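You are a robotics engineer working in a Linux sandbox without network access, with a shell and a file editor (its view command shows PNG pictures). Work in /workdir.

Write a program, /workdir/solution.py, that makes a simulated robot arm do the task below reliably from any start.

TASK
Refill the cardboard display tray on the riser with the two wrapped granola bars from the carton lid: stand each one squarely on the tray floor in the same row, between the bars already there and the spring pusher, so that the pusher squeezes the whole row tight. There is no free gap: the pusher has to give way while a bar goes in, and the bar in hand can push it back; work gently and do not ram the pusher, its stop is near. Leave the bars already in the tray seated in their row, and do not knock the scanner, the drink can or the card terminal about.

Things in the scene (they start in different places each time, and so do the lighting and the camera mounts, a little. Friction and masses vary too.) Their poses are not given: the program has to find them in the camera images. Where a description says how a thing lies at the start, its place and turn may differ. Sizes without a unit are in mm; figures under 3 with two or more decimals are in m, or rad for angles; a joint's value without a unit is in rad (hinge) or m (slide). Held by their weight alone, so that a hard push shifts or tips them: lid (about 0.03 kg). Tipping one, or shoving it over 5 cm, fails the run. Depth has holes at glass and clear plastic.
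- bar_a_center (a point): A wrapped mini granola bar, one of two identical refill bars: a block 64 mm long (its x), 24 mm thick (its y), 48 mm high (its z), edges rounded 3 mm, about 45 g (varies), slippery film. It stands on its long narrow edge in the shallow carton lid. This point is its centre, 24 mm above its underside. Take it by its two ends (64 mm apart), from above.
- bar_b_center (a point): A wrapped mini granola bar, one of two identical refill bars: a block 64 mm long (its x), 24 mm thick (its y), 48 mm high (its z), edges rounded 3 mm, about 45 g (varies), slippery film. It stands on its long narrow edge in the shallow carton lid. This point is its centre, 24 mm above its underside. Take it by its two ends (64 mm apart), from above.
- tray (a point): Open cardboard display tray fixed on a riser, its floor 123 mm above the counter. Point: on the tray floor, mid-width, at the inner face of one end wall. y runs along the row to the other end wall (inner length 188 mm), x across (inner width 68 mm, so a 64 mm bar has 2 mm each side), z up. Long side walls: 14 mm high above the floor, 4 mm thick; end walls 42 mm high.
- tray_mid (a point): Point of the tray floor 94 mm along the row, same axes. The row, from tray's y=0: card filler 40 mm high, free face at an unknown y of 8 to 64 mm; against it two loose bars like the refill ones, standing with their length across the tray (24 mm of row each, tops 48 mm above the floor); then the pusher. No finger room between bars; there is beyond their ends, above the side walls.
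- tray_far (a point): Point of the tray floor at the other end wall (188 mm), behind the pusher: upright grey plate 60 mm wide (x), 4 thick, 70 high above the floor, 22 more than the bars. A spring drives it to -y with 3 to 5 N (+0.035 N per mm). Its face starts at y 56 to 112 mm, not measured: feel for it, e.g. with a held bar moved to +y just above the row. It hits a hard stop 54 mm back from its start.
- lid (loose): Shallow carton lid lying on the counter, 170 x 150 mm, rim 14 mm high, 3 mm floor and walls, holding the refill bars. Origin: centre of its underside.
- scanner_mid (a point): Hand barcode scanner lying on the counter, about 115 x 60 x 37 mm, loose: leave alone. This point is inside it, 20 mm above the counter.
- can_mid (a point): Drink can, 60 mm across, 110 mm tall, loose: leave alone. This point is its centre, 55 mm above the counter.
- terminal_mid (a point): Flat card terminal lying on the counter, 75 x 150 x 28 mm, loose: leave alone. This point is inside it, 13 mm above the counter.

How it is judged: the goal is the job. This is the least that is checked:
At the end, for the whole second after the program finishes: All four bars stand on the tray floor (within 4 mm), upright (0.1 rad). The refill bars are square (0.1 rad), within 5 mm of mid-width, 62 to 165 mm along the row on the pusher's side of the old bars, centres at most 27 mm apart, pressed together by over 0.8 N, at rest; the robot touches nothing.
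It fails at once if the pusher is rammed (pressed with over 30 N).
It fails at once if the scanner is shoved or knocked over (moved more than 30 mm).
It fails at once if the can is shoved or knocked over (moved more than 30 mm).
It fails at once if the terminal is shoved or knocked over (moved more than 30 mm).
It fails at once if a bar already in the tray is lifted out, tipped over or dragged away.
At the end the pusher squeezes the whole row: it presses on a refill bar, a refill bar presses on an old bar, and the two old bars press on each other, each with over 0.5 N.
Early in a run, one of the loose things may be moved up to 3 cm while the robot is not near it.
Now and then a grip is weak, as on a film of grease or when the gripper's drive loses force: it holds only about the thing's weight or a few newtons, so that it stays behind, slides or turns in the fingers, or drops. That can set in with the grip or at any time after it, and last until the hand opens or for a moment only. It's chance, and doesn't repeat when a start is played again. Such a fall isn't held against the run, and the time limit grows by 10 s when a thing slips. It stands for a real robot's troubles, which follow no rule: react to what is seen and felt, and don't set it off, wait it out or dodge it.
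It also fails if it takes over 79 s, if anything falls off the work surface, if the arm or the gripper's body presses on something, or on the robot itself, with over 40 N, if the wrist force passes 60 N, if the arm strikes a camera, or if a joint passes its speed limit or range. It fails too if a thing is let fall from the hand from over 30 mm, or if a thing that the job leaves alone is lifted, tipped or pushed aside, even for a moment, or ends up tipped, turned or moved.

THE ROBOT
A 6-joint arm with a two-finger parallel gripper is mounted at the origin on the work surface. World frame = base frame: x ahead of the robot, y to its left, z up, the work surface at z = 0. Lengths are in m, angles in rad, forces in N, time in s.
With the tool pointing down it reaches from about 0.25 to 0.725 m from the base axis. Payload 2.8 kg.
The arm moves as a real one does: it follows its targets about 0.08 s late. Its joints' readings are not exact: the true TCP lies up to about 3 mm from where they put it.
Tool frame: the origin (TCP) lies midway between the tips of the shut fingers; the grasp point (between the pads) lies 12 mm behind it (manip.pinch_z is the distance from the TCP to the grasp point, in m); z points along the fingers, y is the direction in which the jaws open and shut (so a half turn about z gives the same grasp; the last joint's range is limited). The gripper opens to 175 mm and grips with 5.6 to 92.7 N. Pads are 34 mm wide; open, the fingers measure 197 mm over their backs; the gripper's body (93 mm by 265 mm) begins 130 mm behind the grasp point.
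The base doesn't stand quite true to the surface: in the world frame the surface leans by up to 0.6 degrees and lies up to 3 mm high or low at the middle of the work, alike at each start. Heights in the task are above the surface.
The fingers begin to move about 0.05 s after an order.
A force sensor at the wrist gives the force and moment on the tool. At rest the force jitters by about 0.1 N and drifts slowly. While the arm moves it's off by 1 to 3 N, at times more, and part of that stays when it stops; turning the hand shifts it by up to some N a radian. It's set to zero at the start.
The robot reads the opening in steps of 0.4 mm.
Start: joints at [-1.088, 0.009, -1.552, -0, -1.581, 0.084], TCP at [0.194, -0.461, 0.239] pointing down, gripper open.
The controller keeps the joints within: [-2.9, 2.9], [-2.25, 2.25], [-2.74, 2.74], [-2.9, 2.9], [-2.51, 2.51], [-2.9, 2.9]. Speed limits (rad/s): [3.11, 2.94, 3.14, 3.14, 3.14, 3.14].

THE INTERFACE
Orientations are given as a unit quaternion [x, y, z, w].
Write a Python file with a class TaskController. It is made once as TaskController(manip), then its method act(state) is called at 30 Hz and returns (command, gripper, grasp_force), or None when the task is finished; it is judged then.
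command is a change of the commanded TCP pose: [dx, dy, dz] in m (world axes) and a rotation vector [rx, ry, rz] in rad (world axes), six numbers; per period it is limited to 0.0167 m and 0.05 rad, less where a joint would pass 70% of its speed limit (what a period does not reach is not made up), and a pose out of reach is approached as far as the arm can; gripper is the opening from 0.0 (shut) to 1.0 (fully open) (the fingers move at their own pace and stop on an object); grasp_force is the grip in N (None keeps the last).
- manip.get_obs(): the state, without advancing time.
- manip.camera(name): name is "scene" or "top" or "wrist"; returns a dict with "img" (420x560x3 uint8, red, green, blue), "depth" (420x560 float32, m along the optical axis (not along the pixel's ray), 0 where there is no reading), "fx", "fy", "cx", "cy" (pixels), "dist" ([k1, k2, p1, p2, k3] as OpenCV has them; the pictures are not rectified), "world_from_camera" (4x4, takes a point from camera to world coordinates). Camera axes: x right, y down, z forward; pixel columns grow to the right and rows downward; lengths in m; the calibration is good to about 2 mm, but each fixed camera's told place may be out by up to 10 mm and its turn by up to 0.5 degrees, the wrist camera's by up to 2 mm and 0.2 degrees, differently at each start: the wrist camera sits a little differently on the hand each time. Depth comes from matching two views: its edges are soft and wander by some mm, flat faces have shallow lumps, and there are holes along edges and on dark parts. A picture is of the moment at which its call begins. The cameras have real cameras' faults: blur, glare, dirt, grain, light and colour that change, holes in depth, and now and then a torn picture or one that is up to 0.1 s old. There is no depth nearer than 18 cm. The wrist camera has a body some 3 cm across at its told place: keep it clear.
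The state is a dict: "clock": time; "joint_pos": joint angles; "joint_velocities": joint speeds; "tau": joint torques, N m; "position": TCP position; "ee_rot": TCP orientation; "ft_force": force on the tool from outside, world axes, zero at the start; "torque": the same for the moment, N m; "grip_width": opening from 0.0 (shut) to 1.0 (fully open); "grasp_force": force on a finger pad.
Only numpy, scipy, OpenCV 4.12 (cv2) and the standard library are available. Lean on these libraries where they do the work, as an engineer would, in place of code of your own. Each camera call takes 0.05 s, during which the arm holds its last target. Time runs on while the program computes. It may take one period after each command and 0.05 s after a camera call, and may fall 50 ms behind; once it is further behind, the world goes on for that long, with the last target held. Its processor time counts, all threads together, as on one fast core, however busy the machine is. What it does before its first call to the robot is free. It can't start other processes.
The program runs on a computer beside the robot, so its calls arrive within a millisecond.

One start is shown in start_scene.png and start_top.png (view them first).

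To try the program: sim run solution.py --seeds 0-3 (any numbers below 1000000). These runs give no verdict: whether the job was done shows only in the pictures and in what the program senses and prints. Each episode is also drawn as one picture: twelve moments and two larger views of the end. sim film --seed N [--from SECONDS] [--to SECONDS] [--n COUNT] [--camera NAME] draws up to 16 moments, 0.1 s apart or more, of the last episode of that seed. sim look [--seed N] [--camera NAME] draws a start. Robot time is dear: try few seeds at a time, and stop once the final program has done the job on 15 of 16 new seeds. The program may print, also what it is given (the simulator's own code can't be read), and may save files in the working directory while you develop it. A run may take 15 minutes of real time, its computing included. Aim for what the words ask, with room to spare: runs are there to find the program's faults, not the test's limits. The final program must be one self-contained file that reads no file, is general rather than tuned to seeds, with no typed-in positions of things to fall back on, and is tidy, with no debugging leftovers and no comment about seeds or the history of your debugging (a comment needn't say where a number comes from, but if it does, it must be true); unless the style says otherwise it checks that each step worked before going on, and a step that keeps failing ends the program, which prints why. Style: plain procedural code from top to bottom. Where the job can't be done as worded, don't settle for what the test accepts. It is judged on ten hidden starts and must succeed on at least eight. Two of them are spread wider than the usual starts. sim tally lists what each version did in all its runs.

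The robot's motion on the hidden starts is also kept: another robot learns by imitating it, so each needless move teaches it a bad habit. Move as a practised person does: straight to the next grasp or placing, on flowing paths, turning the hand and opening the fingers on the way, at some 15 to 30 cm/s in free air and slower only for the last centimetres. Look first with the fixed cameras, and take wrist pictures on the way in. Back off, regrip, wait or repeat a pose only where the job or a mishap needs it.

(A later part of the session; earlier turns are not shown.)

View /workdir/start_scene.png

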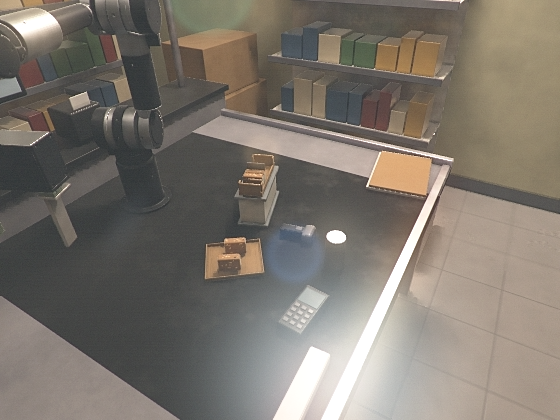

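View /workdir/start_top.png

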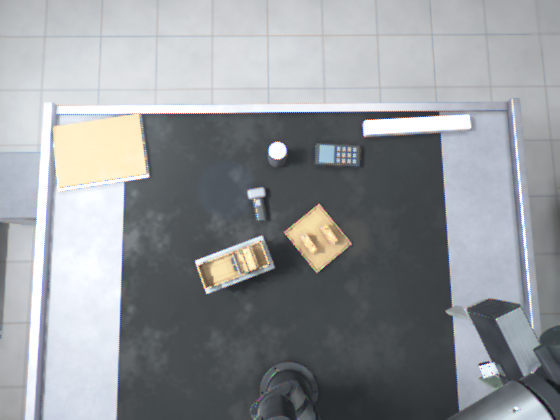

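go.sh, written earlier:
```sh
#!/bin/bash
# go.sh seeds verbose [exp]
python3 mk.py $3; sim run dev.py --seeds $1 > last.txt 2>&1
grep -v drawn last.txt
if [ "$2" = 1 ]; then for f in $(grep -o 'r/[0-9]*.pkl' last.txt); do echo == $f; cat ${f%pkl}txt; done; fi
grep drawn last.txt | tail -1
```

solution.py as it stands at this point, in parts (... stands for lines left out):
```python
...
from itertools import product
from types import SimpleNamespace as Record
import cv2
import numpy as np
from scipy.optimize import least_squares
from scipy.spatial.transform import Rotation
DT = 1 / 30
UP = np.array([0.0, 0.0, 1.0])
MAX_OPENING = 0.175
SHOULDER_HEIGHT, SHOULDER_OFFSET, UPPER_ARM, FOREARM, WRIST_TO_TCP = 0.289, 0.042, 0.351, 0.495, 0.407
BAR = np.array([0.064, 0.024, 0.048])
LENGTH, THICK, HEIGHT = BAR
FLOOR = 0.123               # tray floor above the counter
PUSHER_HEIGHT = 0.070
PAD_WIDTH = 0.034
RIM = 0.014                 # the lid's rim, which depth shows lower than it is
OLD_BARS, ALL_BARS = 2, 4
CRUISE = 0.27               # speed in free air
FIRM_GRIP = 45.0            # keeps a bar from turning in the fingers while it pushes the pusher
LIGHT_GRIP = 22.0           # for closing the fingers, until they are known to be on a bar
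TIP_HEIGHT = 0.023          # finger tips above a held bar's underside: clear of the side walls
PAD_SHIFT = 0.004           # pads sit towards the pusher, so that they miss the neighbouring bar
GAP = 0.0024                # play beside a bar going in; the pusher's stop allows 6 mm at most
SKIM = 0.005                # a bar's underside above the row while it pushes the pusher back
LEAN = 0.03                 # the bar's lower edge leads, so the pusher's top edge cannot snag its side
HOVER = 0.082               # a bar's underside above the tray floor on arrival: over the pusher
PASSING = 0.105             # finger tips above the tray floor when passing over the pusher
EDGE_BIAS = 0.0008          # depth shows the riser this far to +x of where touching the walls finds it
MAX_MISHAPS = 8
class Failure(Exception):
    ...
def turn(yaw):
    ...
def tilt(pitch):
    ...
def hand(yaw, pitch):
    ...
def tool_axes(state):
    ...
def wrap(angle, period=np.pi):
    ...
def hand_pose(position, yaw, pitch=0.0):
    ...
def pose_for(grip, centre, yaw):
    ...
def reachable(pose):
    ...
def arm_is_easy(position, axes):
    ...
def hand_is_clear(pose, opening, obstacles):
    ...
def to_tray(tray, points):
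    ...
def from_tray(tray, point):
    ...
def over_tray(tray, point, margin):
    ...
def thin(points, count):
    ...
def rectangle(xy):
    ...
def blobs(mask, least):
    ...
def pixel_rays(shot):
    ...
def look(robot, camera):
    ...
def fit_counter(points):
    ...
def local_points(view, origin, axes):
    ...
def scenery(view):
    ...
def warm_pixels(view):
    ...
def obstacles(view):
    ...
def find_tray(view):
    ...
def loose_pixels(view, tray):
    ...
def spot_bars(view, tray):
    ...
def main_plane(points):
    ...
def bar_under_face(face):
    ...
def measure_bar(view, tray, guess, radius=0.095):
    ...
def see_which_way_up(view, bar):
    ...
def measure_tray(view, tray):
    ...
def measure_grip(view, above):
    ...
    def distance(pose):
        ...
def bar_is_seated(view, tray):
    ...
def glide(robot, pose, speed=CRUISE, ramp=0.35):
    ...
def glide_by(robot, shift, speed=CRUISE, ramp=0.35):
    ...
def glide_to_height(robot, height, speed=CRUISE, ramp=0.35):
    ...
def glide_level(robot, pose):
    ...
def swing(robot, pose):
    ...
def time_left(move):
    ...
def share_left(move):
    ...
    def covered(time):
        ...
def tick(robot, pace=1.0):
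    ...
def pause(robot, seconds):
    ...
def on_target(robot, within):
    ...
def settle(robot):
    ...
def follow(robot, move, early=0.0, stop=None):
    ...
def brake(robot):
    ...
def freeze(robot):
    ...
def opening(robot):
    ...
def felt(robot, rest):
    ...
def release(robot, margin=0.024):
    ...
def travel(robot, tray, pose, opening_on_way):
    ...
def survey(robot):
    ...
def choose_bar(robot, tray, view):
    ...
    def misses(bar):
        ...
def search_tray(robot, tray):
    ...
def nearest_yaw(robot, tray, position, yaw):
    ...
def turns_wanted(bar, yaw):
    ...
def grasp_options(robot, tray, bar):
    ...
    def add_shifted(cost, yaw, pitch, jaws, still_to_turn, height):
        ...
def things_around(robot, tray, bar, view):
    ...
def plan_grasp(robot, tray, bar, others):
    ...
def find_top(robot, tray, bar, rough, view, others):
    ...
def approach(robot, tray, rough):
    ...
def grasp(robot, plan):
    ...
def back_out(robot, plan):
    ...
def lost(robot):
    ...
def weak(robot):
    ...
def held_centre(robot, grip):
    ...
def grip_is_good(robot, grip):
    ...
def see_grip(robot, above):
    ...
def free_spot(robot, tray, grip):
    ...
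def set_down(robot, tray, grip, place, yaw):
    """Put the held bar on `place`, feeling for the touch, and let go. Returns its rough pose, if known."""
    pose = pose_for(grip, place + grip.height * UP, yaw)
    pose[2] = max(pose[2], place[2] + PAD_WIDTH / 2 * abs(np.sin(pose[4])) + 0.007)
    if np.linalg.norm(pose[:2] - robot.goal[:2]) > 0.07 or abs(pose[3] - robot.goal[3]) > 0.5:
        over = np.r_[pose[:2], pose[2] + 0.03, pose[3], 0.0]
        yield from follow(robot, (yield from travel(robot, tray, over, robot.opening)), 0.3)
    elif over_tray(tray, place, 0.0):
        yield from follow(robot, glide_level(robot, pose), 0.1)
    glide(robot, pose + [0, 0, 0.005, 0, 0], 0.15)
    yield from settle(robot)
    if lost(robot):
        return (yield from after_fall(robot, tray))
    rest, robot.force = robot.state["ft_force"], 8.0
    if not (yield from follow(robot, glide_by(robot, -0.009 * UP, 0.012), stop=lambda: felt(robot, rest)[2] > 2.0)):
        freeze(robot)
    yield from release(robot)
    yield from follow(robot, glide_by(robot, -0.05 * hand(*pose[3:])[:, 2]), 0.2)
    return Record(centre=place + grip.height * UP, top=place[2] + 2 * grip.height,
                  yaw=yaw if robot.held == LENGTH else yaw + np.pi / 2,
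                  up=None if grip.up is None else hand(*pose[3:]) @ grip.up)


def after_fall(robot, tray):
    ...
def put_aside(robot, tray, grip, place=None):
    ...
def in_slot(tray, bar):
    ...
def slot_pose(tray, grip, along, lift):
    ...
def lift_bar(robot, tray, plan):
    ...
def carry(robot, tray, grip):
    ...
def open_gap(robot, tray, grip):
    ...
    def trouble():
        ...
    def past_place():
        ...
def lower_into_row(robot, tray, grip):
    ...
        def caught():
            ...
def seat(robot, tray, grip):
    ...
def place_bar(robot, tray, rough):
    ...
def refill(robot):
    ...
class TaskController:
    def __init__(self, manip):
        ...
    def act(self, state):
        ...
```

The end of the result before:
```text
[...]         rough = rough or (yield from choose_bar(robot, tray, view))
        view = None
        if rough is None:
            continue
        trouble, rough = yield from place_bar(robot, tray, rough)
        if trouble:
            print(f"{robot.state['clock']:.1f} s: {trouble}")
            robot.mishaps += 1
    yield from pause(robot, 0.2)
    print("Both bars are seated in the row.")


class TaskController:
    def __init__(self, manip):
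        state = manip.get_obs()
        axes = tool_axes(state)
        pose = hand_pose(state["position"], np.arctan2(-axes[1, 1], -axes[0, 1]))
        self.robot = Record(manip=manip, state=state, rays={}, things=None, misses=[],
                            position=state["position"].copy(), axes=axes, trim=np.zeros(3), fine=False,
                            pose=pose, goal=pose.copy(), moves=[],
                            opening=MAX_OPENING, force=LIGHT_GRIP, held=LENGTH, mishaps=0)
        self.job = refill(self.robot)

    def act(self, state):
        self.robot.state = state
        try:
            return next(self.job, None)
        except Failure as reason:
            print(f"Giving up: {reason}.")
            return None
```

```bash
cd /workdir && sed -i 's/glide(robot, pose + \[0, 0, 0.005, 0, 0\], 0.15)/glide(robot, pose + [0, 0, 0.007, 0, 0], 0.15)/; s/glide_by(robot, -0.009 \* UP, 0.012)/glide_by(robot, -0.011 * UP, 0.012)/' solution.py && grep -n "0.007, 0, 0\]\|-0.011" solution.py && sed -n 750,818p solution.py && md5sum solution.py && sim run solution.py --seeds 100-103
```

```text
889:    glide(robot, pose + [0, 0, 0.007, 0, 0], 0.15)
894:    if not (yield from follow(robot, glide_by(robot, -0.011 * UP, 0.012), stop=lambda: felt(robot, rest)[2] > 2.0)):
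        return bar.axes[:, 2] * np.sign(rough.up @ bar.axes[:, 2])
    if abs(bar.axes[2, 2]) > 0.6:
        return None
    # It lies on its side: lean the camera over to see one of its narrow faces.
    first = nearest_yaw(robot, tray, bar.centre, bar.yaw)[3]
    for yaw, height in product((first, first + np.pi), (bar.centre[2] + 0.06, robot.goal[2])):
        along = hand(yaw, -0.5)[:, 2]
        pose = hand_pose(bar.centre + along * (height - bar.centre[2]) / along[2], yaw, -0.5)
        way_in = np.linspace(pose, np.r_[pose[:2], robot.goal[2], pose[3:]], 3)
        if all(reachable(step) and hand_is_clear(step, robot.opening, others) for step in way_in):
            yield from follow(robot, (yield from swing(robot, pose)), 0.3)
            glide(robot, pose)
            yield from settle(robot)
            return see_which_way_up(look(robot, "wrist"), bar)
    return None


def approach(robot, tray, rough):
    """Come down over a roughly known bar, measure it on the way and plan the grasp."""
    height = max(rough.top + 0.07, tray.origin[2] + PASSING if over_tray(tray, rough.centre, 0.1) else 0.12)
    pose = nearest_yaw(robot, tray, np.r_[rough.centre[:2], height], rough.yaw)
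    if robot.mishaps:
        # It may lie among other things: see them from where the fingers cast no shadow in the depth.
        pose[:3] -= 0.04 * hand(*pose[3:])[:, 0]
    across = yield from travel(robot, tray, pose, 0.12)
    down = glide_to_height(robot, height, 0.2)
    yield from follow(robot, across)
    yield from follow(robot, down, 0.3)
    for attempt in range(3):
        view = look(robot, "wrist")
        bar = measure_bar(view, tray, rough.centre)
        if bar is not None:
            others = things_around(robot, tray, bar, view)
            yield from tick(robot)
            if robot.mishaps:
                bar.up = yield from find_top(robot, tray, bar, rough, view, others)
            return plan_grasp(robot, tray, bar, others)
        if attempt == 0:
            # Bring the place out from between the fingers, to the camera's side.
            glide_by(robot, -0.035 * view.axes[:, 0] + 0.015 * UP)
        yield from settle(robot)
    return None


def grasp(robot, plan):
    """Move in along the fingers and close them. Returns whether they hold the bar firmly."""
    robot.opening, robot.force, robot.held = plan.opening, LIGHT_GRIP, BAR[plan.grip.jaws]
    line_up = yield from swing(robot, plan.standoff)
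    if plan.grip.ready and plan.pose[4] == 0.0 and plan.bar.top < FLOOR:
        yield from follow(robot, line_up, 0.4)
        speed = 0.1 if robot.mishaps else 0.17
    else:
        yield from follow(robot, line_up, 0.2)
        glide(robot, plan.standoff, 0.2)
        yield from settle(robot)
        speed = 0.05
    rest = robot.state["ft_force"]
    if not (yield from follow(robot, glide(robot, plan.pose, speed), 0.02, lambda: felt(robot, rest)[2] > 10)):
        freeze(robot)
        return False
    robot.opening = robot.held - 0.02
    for _ in range(20):
        yield from tick(robot)
        if lost(robot) or not weak(robot):
            break
    if abs(opening(robot) - robot.held) < 0.005:
        robot.force = FIRM_GRIP
    yield from pause(robot, 0.07)
    return abs(opening(robot) - robot.held) < 0.005 and not weak(robot)
b6dcf6f3265ea1168f29fc0b3deb20c3  solution.py
seed 100: ran (25.12 s)
  peaks (forces smoothed over 0.04 s; joint_speed as a share of its limit): {'wrist_N': 8.77, 'joint_speed': 0.47}
  printed:
    5.2 s: the grip gave way on lifting
    Both bars are seated in the row.
seed 101: ran (20.1 s)
  peaks (forces smoothed over 0.04 s; joint_speed as a share of its limit): {'wrist_N': 5.58, 'joint_speed': 0.43}
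  printed:
    Both bars are seated in the row.
seed 102: ran (20.67 s)
  peaks (forces smoothed over 0.04 s; joint_speed as a share of its limit): {'wrist_N': 5.53, 'joint_speed': 0.28}
  printed:
    Both bars are seated in the row.
seed 103: ran (21.53 s)
  peaks (forces smoothed over 0.04 s; joint_speed as a share of its limit): {'wrist_N': 12.18, 'joint_speed': 0.45}
  printed:
    Both bars are seated in the row.
seed 100 drawn, picture: /workdir/pics/film_63_100.png
seed 101 drawn, picture: /workdir/pics/film_63_101.png
seed 102 drawn, picture: /workdir/pics/film_63_102.png
seed 103 drawn, picture: /workdir/pics/film_63_103.png
4 run
```

View /workdir/pics/film_63_100.png

View /workdir/pics/film_63_103.png

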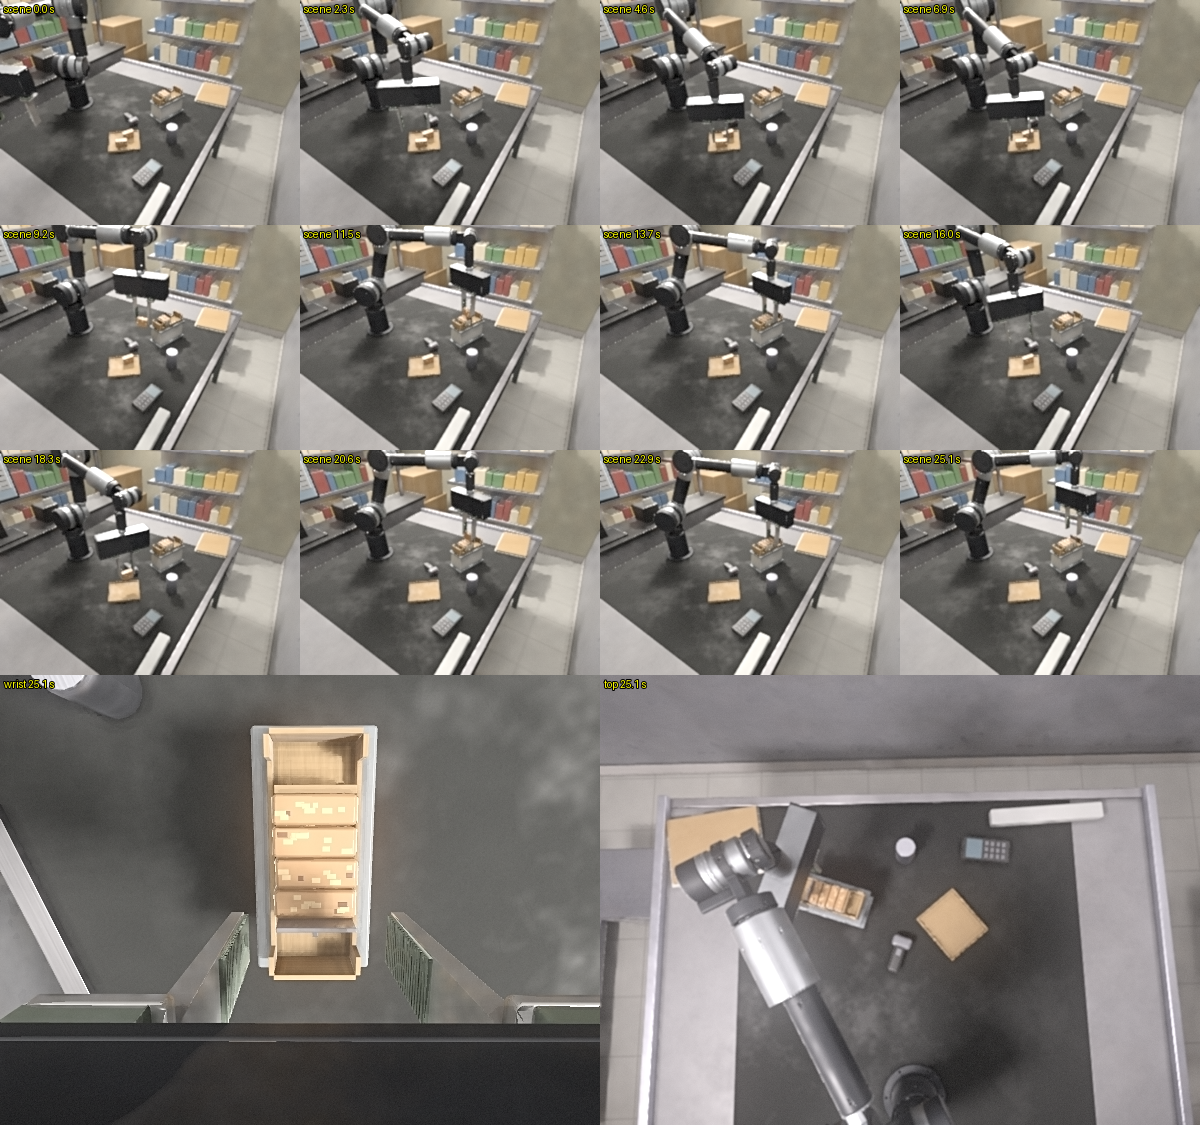

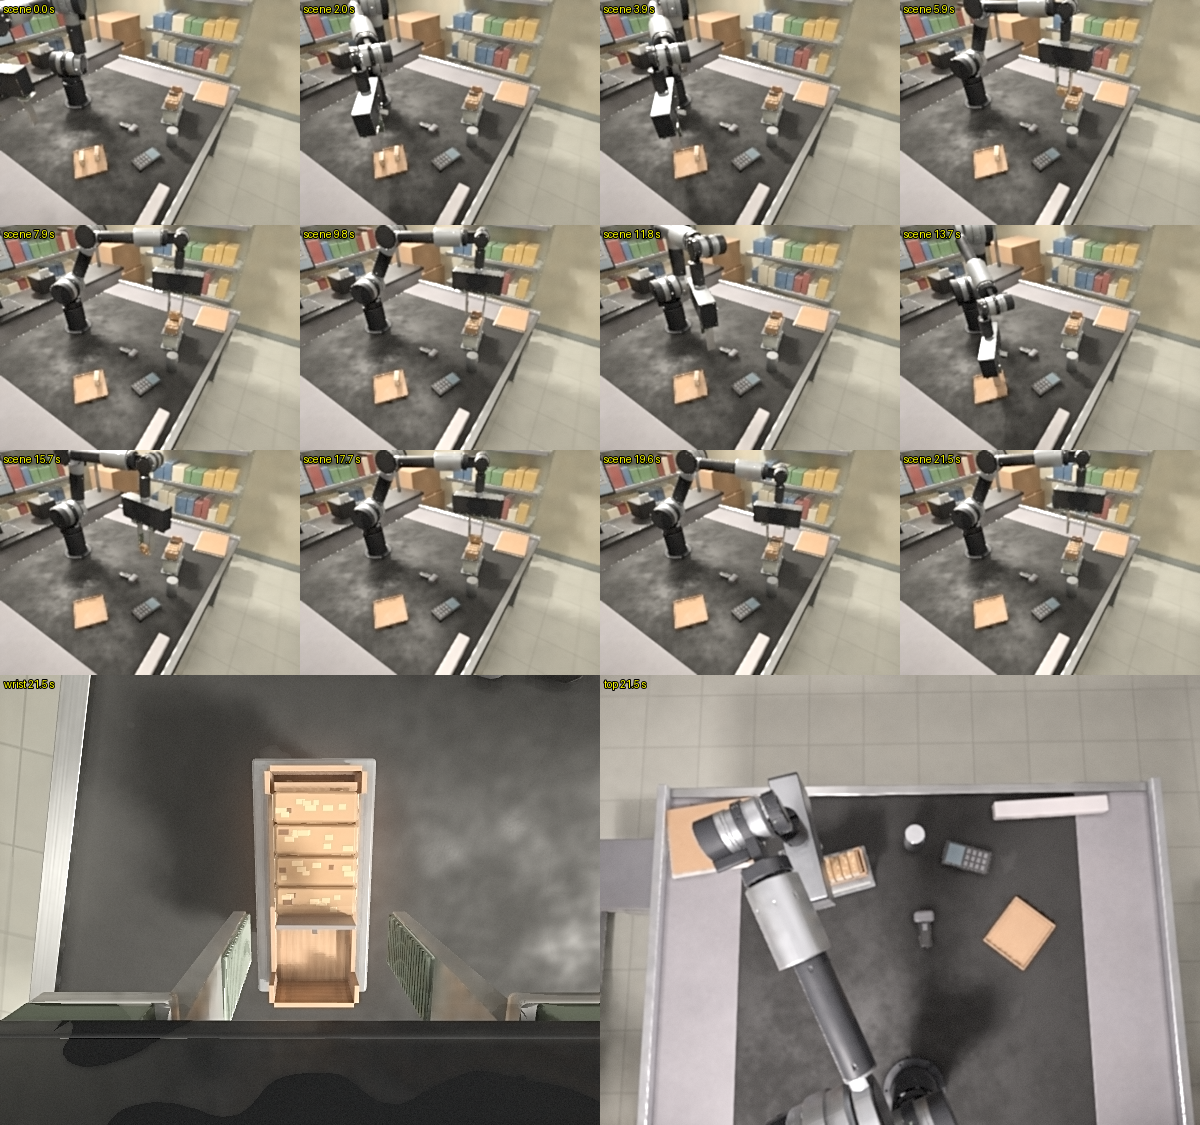

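```bash
cd /workdir && cat go.sh lg.py && ./go.sh 103 1 | tail -40; ls -t r | head -3
```

```text
#!/bin/bash
# go.sh seeds verbose [exp]
python3 mk.py $3; sim run dev.py --seeds $1 > last.txt 2>&1
grep -v drawn last.txt
if [ "$2" = 1 ]; then for f in $(grep -o 'r/[0-9]*.pkl' last.txt); do echo == $f; cat ${f%pkl}txt; done; fi
grep drawn last.txt | tail -1
import pickle,sys,numpy as np
np.set_printoptions(precision=1,suppress=True,linewidth=200,floatmode='fixed')
L=pickle.load(open(sys.argv[1],'rb'));a,b=map(float,sys.argv[2:4]);k=int(sys.argv[4]) if len(sys.argv)>4 else 1
for st,p,ph in L['log'][::k]:
    if a<=st['clock']<=b: print('%.2f'%st['clock'],ph,p[:3]*1000,'%.2f %.2f'%tuple(p[3:]),(st['position']-p[:3])*1000,st['ft_force'],'%.1f %.1f'%(st['grip_width']*175,st['grasp_force']))
1.93 plan_grasp {pose=[ 0.4349 -0.3504  0.0247 -0.7619  0.    ] grip={ready=1.0 jaws=0.0 pitch=0.0 centre=[ 0.004 -0.    -0.001]} opening=0.09}  4ms
1.93 < approach  F [-1.9 -0.1 -1.8]
1.93 > grasp
3.10 < grasp True F [-0.2 -0.   0.2]
3.10 > lift_bar
3.43 measure_grip {centre=[ 0.0041 -0.0001 -0.0007] pitch=0.0}  7ms
3.78 < lift_bar {centre=[ 0.0041 -0.0001 -0.0007] pitch=0.0} True F [ 0.  -1.1 -0.8]
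3.78 > carry
6.38 measure_grip {centre=[ 0.004  -0.0002 -0.0007] pitch=0.0}  3ms
6.38 measure_tray True {origin=[0.6571 0.1554 0.1186] yaw=0.2438 centre=[0.6396 0.2258] count=2.0} 4ms
6.38 < carry {centre=[ 0.004  -0.0002 -0.0007] pitch=0.0} F [-0.1  0.2 -0.9]
6.38 > open_gap
7.77 measure_grip {centre=[ 0.0041 -0.0001 -0.0006] pitch=0.0}  4ms
7.77 measure_tray True {origin=[0.6572 0.1549 0.1186] yaw=0.2499 centre=[0.6392 0.2252] count=2.0} 7ms
7.77 < open_gap {centre=[ 0.0041 -0.0001 -0.0006] pitch=0.0} True F [ 1.4 -4.4  0.1]
7.77 > lower_into_row
9.18 < lower_into_row None F [ 0.4 -3.3  9.3]
9.82 bar_is_seated True  4ms
9.82 spot_bars ['{centre=[ 0.4727 -0.2763  0.0262] top=0.0502 yaw=2.3773 standing=1.0}']  12ms
9.82 > approach
12.38 measure_bar {centre=[ 0.4724 -0.2904  0.0253] top=0.0493 bottom=0.0013 yaw=2.2805}  12ms
12.47 plan_grasp {pose=[ 0.4754 -0.2878  0.0243 -0.8611  0.    ] grip={ready=1.0 jaws=0.0 pitch=0.0 centre=[ 0.004  0.    -0.001]} opening=0.09}  1ms
12.47 < approach  F [-0.1  1.2 -2.8]
12.47 > grasp
13.63 < grasp True F [-0.6 -0.3  0.3]
13.63 > lift_bar
13.97 measure_grip {centre=[ 0.004  -0.0003 -0.001 ] pitch=0.0}  8ms
14.28 < lift_bar {centre=[ 0.004  -0.0003 -0.001 ] pitch=0.0} True F [-0.7 -0.4 -0.1]
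14.28 > carry
16.65 measure_grip {centre=[ 0.004  -0.0001 -0.0009] pitch=0.0}  7ms
16.65 measure_tray True {origin=[0.6572 0.1551 0.1187] yaw=0.249 centre=[0.6393 0.2254] count=3.0} 4ms
16.65 < carry {centre=[ 0.004  -0.0001 -0.0009] pitch=0.0} F [-0.4  0.  -1. ]
16.65 > open_gap
17.97 measure_grip {centre=[ 0.0041 -0.0002 -0.001 ] pitch=0.0}  8ms
17.97 measure_tray True {origin=[0.6571 0.1553 0.1185] yaw=0.251 centre=[0.6391 0.2256] count=3.0} 3ms
17.97 < open_gap {centre=[ 0.0041 -0.0002 -0.001 ] pitch=0.0} True F [ 0.8 -5.   0.2]
17.97 > lower_into_row
19.35 < lower_into_row None F [-0.2 -3.6 12.1]
19.98 bar_is_seated True  4ms
seed 103 drawn, picture: /workdir/pics/film_64_103.png
10610101.pkl
10610101.txt
5521962.pkl
```

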